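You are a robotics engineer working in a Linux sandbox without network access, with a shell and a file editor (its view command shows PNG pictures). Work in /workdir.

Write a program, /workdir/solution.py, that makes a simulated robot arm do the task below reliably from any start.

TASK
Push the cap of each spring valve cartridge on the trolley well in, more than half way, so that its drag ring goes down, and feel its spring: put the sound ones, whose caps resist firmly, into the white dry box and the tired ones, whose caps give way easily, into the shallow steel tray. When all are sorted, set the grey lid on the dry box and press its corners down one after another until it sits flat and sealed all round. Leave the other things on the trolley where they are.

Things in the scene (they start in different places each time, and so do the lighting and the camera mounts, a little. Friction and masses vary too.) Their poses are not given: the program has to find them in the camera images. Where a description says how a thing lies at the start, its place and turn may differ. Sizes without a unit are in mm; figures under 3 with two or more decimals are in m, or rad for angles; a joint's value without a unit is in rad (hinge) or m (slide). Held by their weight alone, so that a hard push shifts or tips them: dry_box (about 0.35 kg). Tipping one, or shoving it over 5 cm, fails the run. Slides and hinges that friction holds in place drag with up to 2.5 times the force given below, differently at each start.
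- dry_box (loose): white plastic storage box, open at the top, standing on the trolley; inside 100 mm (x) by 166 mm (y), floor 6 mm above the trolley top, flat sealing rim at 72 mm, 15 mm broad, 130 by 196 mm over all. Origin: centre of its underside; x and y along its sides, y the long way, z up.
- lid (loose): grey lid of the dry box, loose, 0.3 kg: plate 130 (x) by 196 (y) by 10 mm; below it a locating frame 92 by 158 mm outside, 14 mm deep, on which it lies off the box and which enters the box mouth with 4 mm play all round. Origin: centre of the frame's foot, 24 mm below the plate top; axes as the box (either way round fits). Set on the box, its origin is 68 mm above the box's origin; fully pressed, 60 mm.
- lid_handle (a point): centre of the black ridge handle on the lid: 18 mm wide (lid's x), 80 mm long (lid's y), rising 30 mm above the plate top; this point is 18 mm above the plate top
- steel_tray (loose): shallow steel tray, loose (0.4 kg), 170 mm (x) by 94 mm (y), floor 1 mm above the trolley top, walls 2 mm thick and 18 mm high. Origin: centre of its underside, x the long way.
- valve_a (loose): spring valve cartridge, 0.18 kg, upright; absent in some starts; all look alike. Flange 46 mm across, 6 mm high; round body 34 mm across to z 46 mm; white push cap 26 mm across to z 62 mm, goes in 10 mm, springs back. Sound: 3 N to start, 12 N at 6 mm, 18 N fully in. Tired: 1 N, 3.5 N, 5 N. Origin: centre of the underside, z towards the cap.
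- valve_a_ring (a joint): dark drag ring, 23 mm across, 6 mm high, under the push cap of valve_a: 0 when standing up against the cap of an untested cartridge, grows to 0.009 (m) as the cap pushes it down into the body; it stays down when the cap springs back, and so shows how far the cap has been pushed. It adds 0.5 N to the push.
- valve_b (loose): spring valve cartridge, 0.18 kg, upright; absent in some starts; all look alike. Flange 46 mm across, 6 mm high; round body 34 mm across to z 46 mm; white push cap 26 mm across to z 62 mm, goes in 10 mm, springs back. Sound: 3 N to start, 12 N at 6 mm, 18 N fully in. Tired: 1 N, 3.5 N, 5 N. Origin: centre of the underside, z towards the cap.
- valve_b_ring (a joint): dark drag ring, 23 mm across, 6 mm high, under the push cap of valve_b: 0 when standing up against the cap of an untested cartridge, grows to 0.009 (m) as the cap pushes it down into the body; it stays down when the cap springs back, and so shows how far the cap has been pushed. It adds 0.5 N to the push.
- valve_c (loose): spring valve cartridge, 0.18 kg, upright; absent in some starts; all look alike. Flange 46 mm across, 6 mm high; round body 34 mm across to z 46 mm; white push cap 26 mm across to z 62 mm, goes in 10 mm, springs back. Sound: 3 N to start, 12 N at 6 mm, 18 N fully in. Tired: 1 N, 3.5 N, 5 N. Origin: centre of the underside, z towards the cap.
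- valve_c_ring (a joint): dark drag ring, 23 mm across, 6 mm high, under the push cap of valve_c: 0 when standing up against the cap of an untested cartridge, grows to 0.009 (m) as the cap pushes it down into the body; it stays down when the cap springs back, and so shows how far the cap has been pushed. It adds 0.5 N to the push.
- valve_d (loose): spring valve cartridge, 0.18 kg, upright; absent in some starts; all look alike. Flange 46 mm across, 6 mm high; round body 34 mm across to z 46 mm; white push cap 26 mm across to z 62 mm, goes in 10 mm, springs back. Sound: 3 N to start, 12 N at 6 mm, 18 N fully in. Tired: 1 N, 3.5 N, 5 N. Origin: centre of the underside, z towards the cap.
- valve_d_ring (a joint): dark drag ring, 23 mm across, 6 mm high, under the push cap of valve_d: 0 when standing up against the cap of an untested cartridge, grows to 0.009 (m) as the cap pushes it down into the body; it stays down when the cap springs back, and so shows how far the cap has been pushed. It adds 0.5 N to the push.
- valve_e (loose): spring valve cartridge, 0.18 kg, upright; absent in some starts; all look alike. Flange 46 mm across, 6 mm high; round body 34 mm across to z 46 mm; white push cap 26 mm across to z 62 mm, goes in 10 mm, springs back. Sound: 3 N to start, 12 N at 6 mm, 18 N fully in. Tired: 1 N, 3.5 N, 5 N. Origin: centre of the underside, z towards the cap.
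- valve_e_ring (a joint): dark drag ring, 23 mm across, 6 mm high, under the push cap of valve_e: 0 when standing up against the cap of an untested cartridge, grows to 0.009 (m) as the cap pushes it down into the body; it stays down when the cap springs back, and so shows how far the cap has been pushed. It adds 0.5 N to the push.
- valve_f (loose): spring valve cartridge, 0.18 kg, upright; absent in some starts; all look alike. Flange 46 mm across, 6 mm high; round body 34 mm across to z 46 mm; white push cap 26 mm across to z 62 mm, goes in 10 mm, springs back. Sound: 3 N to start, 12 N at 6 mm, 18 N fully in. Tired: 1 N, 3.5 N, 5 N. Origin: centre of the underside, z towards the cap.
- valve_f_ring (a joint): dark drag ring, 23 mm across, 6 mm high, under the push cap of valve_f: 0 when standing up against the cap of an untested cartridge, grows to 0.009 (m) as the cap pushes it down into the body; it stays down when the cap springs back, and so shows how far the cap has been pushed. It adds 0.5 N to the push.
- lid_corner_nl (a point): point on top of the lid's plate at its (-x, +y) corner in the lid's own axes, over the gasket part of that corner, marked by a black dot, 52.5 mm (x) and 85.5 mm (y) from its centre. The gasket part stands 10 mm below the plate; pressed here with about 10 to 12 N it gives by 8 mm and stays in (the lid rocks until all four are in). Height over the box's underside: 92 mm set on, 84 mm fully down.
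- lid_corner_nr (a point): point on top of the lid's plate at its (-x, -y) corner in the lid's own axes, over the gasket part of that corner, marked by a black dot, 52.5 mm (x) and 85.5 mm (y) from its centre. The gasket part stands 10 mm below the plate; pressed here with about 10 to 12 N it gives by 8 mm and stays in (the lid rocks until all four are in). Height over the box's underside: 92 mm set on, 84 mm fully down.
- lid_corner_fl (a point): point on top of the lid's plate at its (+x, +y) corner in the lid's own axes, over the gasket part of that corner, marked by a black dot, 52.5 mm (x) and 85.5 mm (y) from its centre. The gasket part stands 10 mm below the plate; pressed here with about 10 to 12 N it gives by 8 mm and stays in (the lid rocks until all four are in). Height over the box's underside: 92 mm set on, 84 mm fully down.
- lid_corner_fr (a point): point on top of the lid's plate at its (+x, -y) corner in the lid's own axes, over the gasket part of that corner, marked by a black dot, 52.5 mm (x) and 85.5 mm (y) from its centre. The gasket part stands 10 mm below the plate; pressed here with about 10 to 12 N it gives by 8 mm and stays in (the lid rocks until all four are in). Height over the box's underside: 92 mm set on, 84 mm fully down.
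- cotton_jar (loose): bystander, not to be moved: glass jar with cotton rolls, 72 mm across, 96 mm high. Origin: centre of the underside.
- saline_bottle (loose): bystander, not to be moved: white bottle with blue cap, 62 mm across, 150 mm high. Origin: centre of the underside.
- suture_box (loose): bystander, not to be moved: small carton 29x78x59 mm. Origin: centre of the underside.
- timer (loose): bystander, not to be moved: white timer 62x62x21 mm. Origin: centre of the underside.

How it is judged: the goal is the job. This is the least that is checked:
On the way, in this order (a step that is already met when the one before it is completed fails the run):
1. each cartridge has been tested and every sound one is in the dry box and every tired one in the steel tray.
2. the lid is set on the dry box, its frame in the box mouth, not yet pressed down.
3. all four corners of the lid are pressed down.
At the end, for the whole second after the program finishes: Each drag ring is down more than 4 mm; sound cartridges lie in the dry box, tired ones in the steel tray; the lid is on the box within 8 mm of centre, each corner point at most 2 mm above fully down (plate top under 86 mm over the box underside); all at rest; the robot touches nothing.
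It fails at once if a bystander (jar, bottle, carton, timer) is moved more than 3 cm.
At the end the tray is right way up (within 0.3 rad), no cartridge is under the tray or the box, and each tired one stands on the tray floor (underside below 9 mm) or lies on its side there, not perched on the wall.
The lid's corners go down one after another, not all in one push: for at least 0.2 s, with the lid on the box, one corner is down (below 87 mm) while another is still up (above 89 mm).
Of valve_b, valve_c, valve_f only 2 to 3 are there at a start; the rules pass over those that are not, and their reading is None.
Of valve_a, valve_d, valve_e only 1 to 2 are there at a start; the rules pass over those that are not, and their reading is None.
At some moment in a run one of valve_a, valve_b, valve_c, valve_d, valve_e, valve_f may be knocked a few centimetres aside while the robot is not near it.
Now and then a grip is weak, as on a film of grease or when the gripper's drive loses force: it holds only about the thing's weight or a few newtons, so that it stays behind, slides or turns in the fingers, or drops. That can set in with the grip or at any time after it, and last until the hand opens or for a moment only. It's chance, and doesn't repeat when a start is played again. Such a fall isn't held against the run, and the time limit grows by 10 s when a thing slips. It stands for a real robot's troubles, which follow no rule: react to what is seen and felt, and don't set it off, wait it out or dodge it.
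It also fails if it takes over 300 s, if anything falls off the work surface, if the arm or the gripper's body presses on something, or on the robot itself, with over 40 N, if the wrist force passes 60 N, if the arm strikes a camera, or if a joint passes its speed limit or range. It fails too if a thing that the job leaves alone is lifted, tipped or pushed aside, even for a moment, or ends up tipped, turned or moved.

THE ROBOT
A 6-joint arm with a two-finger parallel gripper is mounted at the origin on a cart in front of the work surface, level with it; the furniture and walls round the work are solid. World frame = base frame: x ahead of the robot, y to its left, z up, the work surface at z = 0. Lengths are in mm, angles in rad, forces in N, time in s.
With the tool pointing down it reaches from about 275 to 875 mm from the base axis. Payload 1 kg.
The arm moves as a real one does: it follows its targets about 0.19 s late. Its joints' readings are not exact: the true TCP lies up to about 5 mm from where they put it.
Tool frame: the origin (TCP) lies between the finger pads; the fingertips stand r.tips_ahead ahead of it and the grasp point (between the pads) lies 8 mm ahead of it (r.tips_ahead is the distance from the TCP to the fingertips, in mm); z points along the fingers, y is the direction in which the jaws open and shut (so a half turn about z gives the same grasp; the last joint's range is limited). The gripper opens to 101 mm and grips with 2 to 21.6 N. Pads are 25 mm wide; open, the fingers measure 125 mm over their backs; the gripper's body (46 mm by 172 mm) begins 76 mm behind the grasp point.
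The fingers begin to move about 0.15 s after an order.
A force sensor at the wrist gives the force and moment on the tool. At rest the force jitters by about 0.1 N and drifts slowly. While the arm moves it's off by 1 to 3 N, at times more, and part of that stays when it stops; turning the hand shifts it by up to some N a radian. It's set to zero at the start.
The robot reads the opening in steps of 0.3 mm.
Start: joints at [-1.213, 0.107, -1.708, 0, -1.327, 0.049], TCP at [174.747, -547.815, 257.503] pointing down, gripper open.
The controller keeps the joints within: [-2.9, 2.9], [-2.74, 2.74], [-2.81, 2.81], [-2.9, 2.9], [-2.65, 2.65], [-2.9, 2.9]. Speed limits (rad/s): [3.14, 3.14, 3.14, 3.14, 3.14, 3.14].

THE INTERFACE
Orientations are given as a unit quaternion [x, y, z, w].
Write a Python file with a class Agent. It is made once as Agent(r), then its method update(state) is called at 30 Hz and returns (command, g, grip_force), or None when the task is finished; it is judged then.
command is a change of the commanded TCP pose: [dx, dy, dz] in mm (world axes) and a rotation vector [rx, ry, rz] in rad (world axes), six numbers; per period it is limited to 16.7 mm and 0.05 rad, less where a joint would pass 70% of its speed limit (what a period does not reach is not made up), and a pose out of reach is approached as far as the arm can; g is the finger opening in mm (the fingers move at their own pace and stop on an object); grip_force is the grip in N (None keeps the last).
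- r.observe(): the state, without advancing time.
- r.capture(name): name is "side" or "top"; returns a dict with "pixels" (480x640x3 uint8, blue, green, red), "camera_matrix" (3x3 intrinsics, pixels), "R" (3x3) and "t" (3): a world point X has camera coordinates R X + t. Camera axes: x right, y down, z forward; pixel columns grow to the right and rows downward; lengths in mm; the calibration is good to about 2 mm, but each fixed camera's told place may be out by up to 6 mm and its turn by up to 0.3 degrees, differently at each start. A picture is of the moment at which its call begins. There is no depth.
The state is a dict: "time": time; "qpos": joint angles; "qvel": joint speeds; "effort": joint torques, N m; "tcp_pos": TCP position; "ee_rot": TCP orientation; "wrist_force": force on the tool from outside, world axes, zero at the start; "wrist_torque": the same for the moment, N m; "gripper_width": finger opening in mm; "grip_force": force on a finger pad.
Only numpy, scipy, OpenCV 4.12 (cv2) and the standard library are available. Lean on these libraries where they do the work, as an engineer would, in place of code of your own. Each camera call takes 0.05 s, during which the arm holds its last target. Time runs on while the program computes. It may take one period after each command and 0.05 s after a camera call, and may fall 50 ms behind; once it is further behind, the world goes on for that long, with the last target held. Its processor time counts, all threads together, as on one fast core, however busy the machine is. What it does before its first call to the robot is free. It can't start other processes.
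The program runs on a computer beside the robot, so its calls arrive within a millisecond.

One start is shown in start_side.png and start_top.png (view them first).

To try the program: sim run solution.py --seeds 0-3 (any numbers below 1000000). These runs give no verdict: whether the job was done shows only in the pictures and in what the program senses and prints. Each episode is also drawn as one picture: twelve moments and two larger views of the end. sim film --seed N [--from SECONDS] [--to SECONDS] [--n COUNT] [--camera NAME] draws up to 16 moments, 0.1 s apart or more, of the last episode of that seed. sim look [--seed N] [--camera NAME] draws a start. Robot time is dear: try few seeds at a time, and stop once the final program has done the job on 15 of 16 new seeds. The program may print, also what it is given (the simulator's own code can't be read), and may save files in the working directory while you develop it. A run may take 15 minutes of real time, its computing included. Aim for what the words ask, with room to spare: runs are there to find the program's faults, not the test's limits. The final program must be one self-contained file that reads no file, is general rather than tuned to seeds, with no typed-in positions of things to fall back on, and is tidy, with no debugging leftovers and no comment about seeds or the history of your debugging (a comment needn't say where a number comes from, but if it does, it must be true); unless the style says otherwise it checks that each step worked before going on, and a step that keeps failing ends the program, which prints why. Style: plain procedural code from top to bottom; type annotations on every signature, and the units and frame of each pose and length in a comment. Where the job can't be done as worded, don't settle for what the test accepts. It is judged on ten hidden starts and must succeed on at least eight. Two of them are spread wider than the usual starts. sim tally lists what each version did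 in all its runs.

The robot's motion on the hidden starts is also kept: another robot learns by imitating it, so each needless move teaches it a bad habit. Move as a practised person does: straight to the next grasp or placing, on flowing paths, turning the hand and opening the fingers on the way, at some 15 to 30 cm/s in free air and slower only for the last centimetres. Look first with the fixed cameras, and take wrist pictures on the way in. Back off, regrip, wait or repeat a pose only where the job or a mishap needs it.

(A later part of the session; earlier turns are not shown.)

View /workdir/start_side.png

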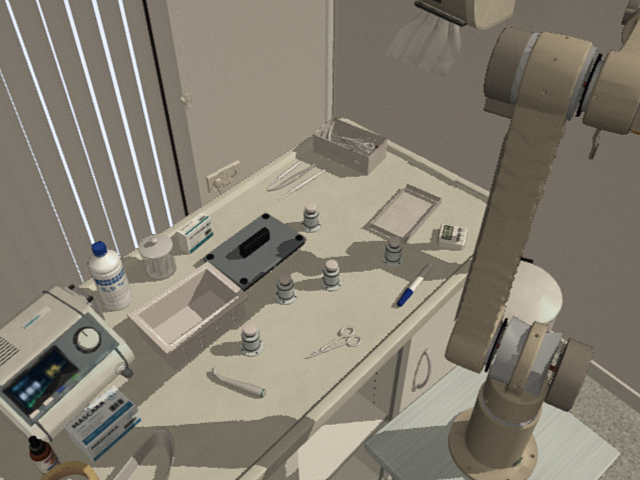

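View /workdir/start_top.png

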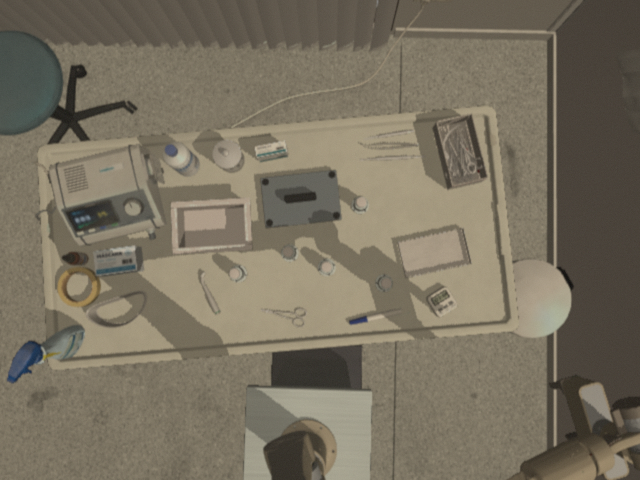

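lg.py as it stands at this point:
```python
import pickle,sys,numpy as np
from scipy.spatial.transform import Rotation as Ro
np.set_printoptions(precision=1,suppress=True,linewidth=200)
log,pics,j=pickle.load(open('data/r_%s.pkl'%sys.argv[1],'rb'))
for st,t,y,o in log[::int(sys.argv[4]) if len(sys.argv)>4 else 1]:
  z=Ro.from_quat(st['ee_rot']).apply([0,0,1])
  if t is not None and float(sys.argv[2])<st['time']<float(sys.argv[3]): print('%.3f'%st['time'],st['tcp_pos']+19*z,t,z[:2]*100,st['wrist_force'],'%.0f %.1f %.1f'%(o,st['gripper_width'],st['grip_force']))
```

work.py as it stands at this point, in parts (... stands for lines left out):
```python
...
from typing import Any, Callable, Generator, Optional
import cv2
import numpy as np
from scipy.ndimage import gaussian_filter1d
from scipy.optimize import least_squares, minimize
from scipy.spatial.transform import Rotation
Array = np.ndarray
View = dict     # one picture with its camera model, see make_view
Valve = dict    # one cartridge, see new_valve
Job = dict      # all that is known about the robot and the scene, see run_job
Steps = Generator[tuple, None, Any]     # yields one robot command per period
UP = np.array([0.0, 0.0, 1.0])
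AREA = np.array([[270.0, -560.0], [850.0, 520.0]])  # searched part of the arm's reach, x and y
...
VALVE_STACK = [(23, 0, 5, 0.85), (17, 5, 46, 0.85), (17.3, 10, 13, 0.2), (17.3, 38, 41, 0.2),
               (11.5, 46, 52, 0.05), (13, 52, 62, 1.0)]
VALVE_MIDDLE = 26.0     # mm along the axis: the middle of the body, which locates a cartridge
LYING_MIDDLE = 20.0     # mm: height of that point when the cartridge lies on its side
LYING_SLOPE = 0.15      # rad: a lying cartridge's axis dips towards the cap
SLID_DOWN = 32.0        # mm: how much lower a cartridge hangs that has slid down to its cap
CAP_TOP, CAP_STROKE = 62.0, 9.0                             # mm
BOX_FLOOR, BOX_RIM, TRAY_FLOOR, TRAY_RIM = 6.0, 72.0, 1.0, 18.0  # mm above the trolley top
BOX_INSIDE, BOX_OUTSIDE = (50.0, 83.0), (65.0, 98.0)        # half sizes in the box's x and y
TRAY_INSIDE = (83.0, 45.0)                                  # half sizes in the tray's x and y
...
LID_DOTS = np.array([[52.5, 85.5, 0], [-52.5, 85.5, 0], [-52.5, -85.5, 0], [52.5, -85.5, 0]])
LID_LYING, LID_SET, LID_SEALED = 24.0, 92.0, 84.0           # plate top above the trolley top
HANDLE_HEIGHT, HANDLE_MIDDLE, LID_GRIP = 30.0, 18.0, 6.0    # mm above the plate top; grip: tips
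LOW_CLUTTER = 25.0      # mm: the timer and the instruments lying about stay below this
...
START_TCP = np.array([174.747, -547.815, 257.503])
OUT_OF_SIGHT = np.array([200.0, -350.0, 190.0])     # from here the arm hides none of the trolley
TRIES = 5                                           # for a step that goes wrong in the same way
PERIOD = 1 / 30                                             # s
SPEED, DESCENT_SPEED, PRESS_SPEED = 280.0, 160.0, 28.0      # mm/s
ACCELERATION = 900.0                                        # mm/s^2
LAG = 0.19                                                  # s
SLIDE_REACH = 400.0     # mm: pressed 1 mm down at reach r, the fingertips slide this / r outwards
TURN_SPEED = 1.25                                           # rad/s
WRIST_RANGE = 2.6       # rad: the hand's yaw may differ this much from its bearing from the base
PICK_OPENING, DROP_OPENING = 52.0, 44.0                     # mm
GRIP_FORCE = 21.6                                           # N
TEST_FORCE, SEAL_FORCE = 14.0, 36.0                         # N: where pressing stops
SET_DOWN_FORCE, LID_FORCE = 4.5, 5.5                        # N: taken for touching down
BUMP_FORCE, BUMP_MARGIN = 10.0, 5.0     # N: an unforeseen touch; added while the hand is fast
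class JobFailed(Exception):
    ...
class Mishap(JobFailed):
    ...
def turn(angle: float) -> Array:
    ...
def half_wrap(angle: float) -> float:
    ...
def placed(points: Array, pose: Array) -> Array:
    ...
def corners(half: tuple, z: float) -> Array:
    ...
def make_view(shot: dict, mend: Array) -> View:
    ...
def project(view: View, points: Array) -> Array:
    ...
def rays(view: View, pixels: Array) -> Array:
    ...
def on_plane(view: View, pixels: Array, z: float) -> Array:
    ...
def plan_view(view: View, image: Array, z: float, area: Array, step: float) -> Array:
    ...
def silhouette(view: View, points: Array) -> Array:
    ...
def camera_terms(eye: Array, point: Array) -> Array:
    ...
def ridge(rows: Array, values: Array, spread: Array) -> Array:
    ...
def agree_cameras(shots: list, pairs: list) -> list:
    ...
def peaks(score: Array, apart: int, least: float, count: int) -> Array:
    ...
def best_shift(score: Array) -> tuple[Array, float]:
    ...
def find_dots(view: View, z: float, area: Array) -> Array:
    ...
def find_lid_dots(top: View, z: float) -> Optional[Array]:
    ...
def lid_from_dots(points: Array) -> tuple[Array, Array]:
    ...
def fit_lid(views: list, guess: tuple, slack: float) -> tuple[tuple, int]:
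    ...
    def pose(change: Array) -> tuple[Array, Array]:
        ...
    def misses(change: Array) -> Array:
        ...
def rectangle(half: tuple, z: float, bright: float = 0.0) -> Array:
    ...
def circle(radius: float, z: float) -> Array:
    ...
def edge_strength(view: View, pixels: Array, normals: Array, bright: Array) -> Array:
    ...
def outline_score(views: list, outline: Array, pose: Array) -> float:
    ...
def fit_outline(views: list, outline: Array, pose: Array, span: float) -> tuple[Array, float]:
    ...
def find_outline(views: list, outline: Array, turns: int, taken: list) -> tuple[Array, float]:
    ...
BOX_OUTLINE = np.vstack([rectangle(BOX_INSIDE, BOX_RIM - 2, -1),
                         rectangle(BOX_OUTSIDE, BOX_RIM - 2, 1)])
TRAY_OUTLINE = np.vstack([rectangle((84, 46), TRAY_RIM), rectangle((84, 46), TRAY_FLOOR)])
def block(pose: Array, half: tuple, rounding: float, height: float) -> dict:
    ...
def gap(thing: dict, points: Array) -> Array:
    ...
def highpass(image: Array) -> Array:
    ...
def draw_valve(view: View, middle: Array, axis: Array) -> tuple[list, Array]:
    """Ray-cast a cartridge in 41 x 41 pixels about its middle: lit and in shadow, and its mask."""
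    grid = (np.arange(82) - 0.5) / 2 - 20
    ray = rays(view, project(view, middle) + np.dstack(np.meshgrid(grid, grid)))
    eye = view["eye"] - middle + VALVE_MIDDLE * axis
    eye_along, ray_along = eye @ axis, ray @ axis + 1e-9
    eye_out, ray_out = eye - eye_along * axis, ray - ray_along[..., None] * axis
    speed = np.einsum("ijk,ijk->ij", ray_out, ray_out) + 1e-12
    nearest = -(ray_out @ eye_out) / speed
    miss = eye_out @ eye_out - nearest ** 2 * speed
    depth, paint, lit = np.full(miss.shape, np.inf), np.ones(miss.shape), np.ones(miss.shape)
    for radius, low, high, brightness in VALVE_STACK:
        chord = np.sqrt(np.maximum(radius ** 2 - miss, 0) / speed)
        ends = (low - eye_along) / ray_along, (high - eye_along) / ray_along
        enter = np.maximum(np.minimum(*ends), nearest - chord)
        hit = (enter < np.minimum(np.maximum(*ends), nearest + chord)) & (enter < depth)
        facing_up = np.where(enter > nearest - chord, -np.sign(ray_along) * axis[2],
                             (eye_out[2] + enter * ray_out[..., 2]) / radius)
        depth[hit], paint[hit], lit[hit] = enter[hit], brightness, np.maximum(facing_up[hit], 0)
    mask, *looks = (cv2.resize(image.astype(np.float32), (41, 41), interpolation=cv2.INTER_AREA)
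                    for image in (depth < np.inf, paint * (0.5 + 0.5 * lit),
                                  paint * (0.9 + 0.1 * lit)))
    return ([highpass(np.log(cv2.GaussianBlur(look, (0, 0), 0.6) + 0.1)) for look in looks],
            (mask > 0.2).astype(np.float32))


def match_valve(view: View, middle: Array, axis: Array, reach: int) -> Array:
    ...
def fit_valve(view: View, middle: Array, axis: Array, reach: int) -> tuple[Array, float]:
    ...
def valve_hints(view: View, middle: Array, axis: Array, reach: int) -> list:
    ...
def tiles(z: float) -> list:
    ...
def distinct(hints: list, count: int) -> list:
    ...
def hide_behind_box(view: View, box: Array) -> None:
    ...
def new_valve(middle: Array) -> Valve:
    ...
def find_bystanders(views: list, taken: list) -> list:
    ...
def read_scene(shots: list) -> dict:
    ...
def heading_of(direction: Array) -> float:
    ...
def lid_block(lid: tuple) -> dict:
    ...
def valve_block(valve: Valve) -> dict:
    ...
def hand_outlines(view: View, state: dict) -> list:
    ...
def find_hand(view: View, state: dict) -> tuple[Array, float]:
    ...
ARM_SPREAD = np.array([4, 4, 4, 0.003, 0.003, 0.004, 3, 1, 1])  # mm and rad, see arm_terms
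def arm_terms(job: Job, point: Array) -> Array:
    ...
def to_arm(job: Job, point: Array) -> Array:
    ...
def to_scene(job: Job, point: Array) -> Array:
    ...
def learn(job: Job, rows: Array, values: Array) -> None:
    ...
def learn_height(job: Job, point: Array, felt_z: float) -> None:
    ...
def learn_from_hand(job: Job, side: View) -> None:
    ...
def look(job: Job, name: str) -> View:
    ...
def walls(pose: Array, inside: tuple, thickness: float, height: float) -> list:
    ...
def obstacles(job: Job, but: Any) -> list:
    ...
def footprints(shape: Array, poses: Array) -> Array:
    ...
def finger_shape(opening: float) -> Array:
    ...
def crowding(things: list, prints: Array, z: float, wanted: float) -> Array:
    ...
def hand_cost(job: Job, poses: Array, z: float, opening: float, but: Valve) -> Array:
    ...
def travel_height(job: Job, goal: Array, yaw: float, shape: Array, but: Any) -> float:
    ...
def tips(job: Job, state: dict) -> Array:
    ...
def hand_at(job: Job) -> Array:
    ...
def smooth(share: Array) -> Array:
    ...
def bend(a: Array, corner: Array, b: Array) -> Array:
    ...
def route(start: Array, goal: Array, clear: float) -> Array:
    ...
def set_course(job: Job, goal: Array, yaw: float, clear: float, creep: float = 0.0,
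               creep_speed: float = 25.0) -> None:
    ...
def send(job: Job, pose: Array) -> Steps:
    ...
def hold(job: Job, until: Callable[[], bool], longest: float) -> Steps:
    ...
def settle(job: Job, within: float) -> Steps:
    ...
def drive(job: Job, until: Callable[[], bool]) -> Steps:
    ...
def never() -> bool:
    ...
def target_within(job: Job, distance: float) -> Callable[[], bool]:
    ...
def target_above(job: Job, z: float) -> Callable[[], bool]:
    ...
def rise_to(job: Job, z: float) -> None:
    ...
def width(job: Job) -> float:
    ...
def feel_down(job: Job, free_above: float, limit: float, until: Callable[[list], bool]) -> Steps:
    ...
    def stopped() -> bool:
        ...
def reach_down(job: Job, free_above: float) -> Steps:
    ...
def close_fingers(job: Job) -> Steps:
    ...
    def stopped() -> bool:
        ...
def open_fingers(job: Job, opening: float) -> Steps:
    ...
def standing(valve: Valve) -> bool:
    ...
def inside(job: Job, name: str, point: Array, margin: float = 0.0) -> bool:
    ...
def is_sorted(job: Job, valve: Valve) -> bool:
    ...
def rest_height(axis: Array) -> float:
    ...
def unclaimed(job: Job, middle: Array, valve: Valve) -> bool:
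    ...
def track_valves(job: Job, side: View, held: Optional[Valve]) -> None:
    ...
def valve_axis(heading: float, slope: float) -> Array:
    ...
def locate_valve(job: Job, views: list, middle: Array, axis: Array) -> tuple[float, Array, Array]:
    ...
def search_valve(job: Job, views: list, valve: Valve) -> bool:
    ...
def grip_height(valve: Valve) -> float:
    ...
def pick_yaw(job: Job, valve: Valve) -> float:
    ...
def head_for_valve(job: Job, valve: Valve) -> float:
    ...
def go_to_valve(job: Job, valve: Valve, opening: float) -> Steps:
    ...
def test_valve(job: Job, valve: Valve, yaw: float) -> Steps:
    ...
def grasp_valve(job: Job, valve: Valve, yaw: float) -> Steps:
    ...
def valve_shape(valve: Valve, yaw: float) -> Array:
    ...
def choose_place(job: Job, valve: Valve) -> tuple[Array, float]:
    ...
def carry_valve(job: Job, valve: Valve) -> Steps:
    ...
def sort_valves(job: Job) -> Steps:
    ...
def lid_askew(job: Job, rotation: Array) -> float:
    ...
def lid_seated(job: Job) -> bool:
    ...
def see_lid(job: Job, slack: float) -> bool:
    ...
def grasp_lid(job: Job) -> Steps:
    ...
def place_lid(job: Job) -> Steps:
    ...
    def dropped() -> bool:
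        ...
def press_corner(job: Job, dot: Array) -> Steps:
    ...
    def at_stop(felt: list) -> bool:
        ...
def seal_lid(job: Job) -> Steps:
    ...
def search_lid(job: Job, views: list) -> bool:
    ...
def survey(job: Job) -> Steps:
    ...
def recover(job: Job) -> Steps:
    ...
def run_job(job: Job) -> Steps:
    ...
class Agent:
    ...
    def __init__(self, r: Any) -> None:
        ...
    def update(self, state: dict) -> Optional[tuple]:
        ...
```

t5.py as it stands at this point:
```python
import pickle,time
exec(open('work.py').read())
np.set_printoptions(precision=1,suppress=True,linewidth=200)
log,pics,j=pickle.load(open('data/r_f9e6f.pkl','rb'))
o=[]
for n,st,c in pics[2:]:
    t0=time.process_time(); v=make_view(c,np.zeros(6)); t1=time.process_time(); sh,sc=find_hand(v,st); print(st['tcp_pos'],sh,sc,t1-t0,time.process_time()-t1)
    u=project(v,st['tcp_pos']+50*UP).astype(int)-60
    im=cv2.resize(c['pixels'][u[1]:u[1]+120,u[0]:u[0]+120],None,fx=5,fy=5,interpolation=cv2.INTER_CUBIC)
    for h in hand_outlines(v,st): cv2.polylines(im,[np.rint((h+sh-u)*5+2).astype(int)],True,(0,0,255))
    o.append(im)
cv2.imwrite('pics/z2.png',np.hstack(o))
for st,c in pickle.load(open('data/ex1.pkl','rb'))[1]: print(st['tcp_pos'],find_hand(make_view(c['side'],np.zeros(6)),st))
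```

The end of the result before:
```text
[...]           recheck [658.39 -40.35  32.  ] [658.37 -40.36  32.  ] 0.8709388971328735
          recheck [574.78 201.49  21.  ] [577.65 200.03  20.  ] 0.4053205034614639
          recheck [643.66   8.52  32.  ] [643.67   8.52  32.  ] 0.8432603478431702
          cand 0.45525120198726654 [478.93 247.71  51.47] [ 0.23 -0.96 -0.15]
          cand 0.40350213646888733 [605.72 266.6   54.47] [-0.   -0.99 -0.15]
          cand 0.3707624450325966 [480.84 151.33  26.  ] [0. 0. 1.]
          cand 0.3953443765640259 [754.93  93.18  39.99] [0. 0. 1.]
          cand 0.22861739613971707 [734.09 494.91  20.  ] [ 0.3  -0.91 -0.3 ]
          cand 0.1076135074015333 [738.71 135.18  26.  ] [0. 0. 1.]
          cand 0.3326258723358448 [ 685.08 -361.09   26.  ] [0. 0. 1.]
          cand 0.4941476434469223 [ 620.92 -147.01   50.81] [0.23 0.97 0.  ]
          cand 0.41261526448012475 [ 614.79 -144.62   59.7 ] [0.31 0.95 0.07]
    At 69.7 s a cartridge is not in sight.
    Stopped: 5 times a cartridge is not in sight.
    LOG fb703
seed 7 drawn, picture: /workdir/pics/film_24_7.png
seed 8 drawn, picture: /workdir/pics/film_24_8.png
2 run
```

```bash
cd /workdir; cat > sv.py <<'E'
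import pickle,sys,numpy as np,cv2
log,pics,j=pickle.load(open('data/r_%s.pkl'%sys.argv[1],'rb'))
o=[]
for i,(n,st,c) in enumerate(pics[:-1]):
    if n=='side' and pics[i+1][0]=='top' and i>0 and st['tcp_pos'][0]<260:
        print(i,st['time'])
        a=cv2.resize(c['pixels'][140:380,130:470],None,fx=2.5,fy=2.5,interpolation=cv2.INTER_CUBIC); b=cv2.resize(pics[i+1][2]['pixels'][130:330,170:490],None,fx=3,fy=3,interpolation=cv2.INTER_CUBIC)
        o.append(np.hstack([a,b]))
cv2.imwrite('pics/z1.png',np.vstack([o[int(k)] for k in sys.argv[2:]]))
E
python3 sv.py fb703 0 1 4 5
```

View /workdir/pics/z1.png

```text
4 9.9667
10 24.1417
13 25.8167
16 27.675
24 47.3167
33 66.3167
36 68.0167
39 69.7167
```

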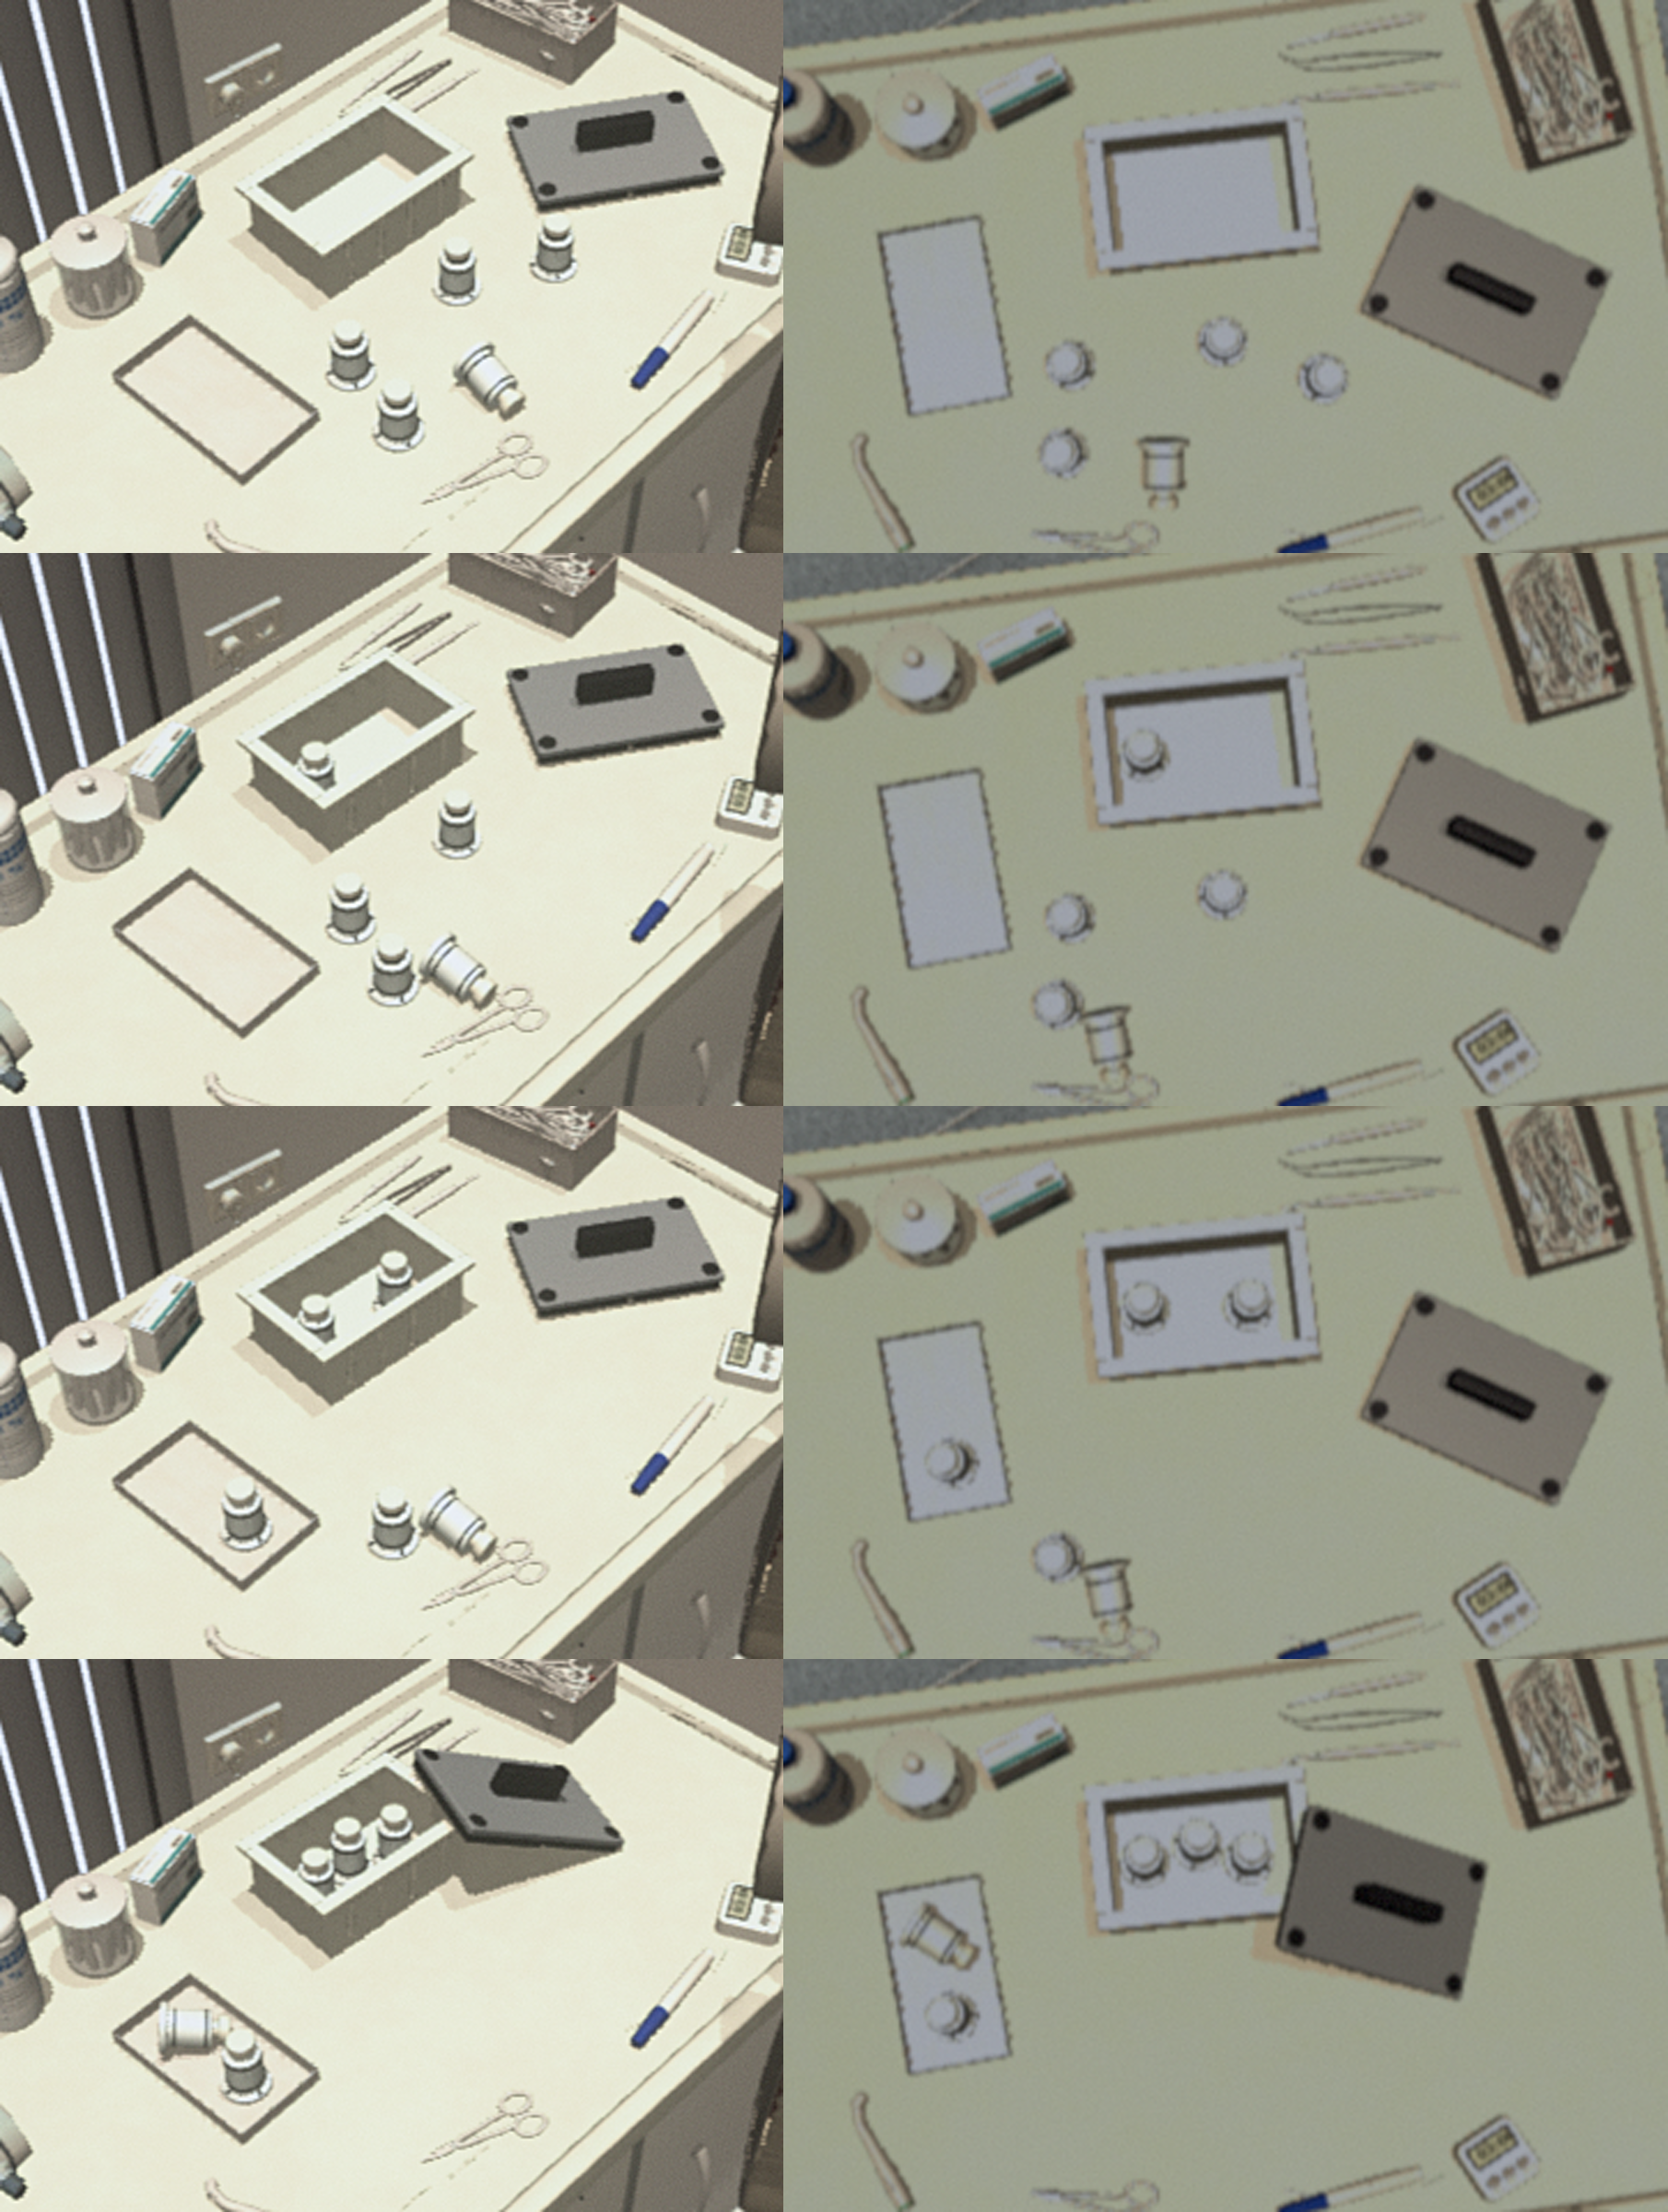

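```bash
cd /workdir; python3 sv.py f49bd 0 1; python3 lg.py f49bd 36.4 37.9 2; cat > t6.py <<'E'
import pickle
src=open('work.py').read().replace("paint * (0.5 + 0.5 * lit)","paint * np.minimum(1,Q[0] + Q[1] * lit)").replace("paint * (0.9 + 0.1 * lit)","paint * (Q[2] + (1-Q[2]) * lit)")
exec(src)
np.set_printoptions(precision=2,suppress=True,linewidth=200)
log,pics,j=pickle.load(open('data/r_fb703.pkl','rb'))
V=lambda i:[make_view(pics[i+k][2],j['mends'][n]) for k,n in enumerate(('side','top'))]
C=[(V(4),np.array([398,-2,20.]),np.pi),(V(24),np.array([383.5,48,20]),np.pi+.2),(V(33),np.array([577,200,21.]),-2.2)]
def ev(q):
    global VALVE_STACK,Q
    Q=q[:3]
    VALVE_STACK=[(23,0,q[3],.85),(17,5,46,.85),(q[4],q[5],q[5]+q[6],q[7]),(q[4],q[8],q[8]+q[6],q[7]),(q[9],46,q[11],q[10]),(13,q[11],62,1.)]
    return np.array([[fit_valve(v,m,valve_axis(h,-.15),3)[1] for v in vs] for vs,m,h in C])
q=np.array([.5,.5,.9,5,17.3,10,3,.2,38,9,.5,52]); print(ev(q).ravel())
for it in range(3):
  for i in range(3):
    hs=C[i][2]+np.linspace(-.3,.3,13); sc=[]
    for h in hs: C[i]=C[i][:2]+(h,); sc.append(ev(q)[i].sum())
    C[i]=C[i][:2]+(hs[np.argmax(sc)],)
  for k,r in enumerate([.2,.4,.1,1.5,.4,2,1,.2,2,2,.3,1.5]):
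    xs=q[k]+np.linspace(-r,r,5); q[k]=xs[np.argmax([ev(np.r_[q[:k],x,q[k+1:]]).mean() for x in xs])]
  print(q,ev(q).ravel())
o=[]
for vs,m,h in C:
  for v in vs:
    a=valve_axis(h,-.15); mm,_=fit_valve(v,m,a,3); L,M=draw_valve(v,mm,a)
    I=highpass(cv2.getRectSubPix(v['grey'],(41,41),tuple(project(v,mm))))
    o.append(np.vstack([np.clip(x/x.std()*25+128,0,255) for x in (I,L[0])]))
cv2.imwrite('pics/z2.png',cv2.resize(np.hstack(o),None,fx=7,fy=7,interpolation=cv2.INTER_NEAREST))
E
OMP_NUM_THREADS=1 python3 t6.py
```

View /workdir/pics/z1.png

View /workdir/pics/z2.png

```text
12 29.4417
21 51.5833
36.417 [ 547.4 -260.4  108.7] [ 549.2 -264.3   77.4] [-0.3  0.1] [ 0.4 -1.  -1.9] 0 33.5 21.6
36.483 [ 548.3 -262.    99. ] [ 549.2 -264.3   66.8] [-0.2  0.1] [ 0.8 -1.3 -2.2] 0 33.5 21.6
36.550 [ 549.4 -263.    89.5] [ 549.2 -264.3   56.1] [-0.1  0. ] [ 0.8 -1.  -1.5] 0 33.5 21.6
36.617 [ 549.9 -263.4   79.5] [ 549.2 -264.3   46.8] [0. 0.] [-0.3 -1.6 -2.2] 0 33.5 21.6
36.683 [ 549.8 -263.4   68.8] [ 549.2 -264.3   41.5] [0. 0.] [ 0.7 -1.  -2.2] 0 33.5 21.6
36.750 [ 549.3 -263.4   58.1] [ 549.2 -264.3   39.2] [-0.1  0.1] [-0.  -1.7 -2.3] 0 33.5 21.6
36.817 [ 548.4 -263.2   49.1] [ 549.2 -264.3   36.9] [-0.3  0.2] [-0.6 -1.1 -3.3] 0 33.5 21.6
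36.883 [ 547.9 -263.1   43.3] [ 549.2 -264.3   34.5] [-0.4  0.2] [-0.7 -0.7 -2.4] 0 33.5 21.6
36.950 [ 548.8 -263.7   40.3] [ 549.2 -264.3   32.2] [-0.2  0.1] [ 0.4 -0.4 -2.2] 0 33.5 21.6
37.017 [ 550.1 -264.3   38.6] [ 549.2 -264.3   29.9] [ 0.1 -0.1] [ 0.7 -1.2 -1.6] 0 33.5 21.6
37.083 [ 550.5 -264.6   36.5] [ 549.2 -264.3   27.5] [ 0.2 -0.1] [ 0.8 -1.4 -1.6] 0 33.5 21.6
37.150 [ 550.1 -264.4   33.9] [ 549.2 -264.3   33.9] [ 0.2 -0. ] [ 0.4  0.4 15.3] 0 33.5 21.6
37.217 [ 550.5 -264.7   33.9] [ 549.2 -264.3   33.9] [ 0.2 -0.1] [-1.1  0.1  4.1] 44 33.5 21.6
37.333 [ 550.5 -264.7   33.8] [ 549.2 -264.3   33.9] [ 0.2 -0.1] [-0.7  0.   2.8] 44 33.5 21.6
37.400 [ 550.9 -265.    33.2] [ 549.2 -264.3   36.9] [ 0.4 -0.2] [ 1.  -0.8 -0.2] 44 38.4 0.0
37.467 [ 549.2 -264.5   32.8] [ 549.2 -264.3   43.9] [ 0. -0.] [-0.5 -0.7 -0.5] 44 42.7 0.0
37.533 [ 548.8 -264.2   33.4] [ 549.2 -264.3   54.9] [-0.1  0. ] [ 0.3 -0.6 -0.9] 44 43.7 0.0
37.600 [ 547.5 -263.8   36.3] [ 549.2 -264.3   69.9] [-0.4  0.2] [ 0.4 -1.4 -0.7] 44 43.9 0.0
37.667 [ 546.5 -263.3   42.4] [ 549.2 -264.3   84.1] [-0.6  0.3] [-0.  -1.  -0.9] 0 43.9 0.0
37.733 [ 546.7 -263.3   53.1] [ 548.2 -261.2   94.2] [-0.6  0.3] [ 1.1  0.  -0.4] 0 43.9 0.0
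37.800 [ 548.4 -264.2   67.6] [ 545.4 -252.   102.3] [-0.1  0. ] [1.3 0.4 0.4] 0 43.9 0.0
37.867 [ 550.  -264.6   81.8] [ 540.9 -237.2  108.1] [ 0.4 -0.3] [ 1.1 -1.7  1.5] 0 40.9 0.0
[0.74 0.7  0.68 0.75 0.63 0.61]
[ 0.3   0.9   0.8   5.   17.7  10.    3.5   0.4  38.   11.    0.8  52.75] [0.81 0.8  0.81 0.83 0.71 0.77]
[ 0.3  0.9  0.7  5.  18.1 10.   3.5  0.4 38.  10.   0.8 52. ] [0.81 0.8  0.81 0.84 0.7  0.78]
[ 0.3  0.9  0.6  5.  18.1 10.   3.5  0.5 38.  10.   0.8 52. ] [0.8  0.81 0.81 0.84 0.68 0.8 ]
[ WARN:0@4.833] global loadsave.cpp:1063 imwrite_ Unsupported depth image for selected encoder is fallbacked to CV_8U.
```

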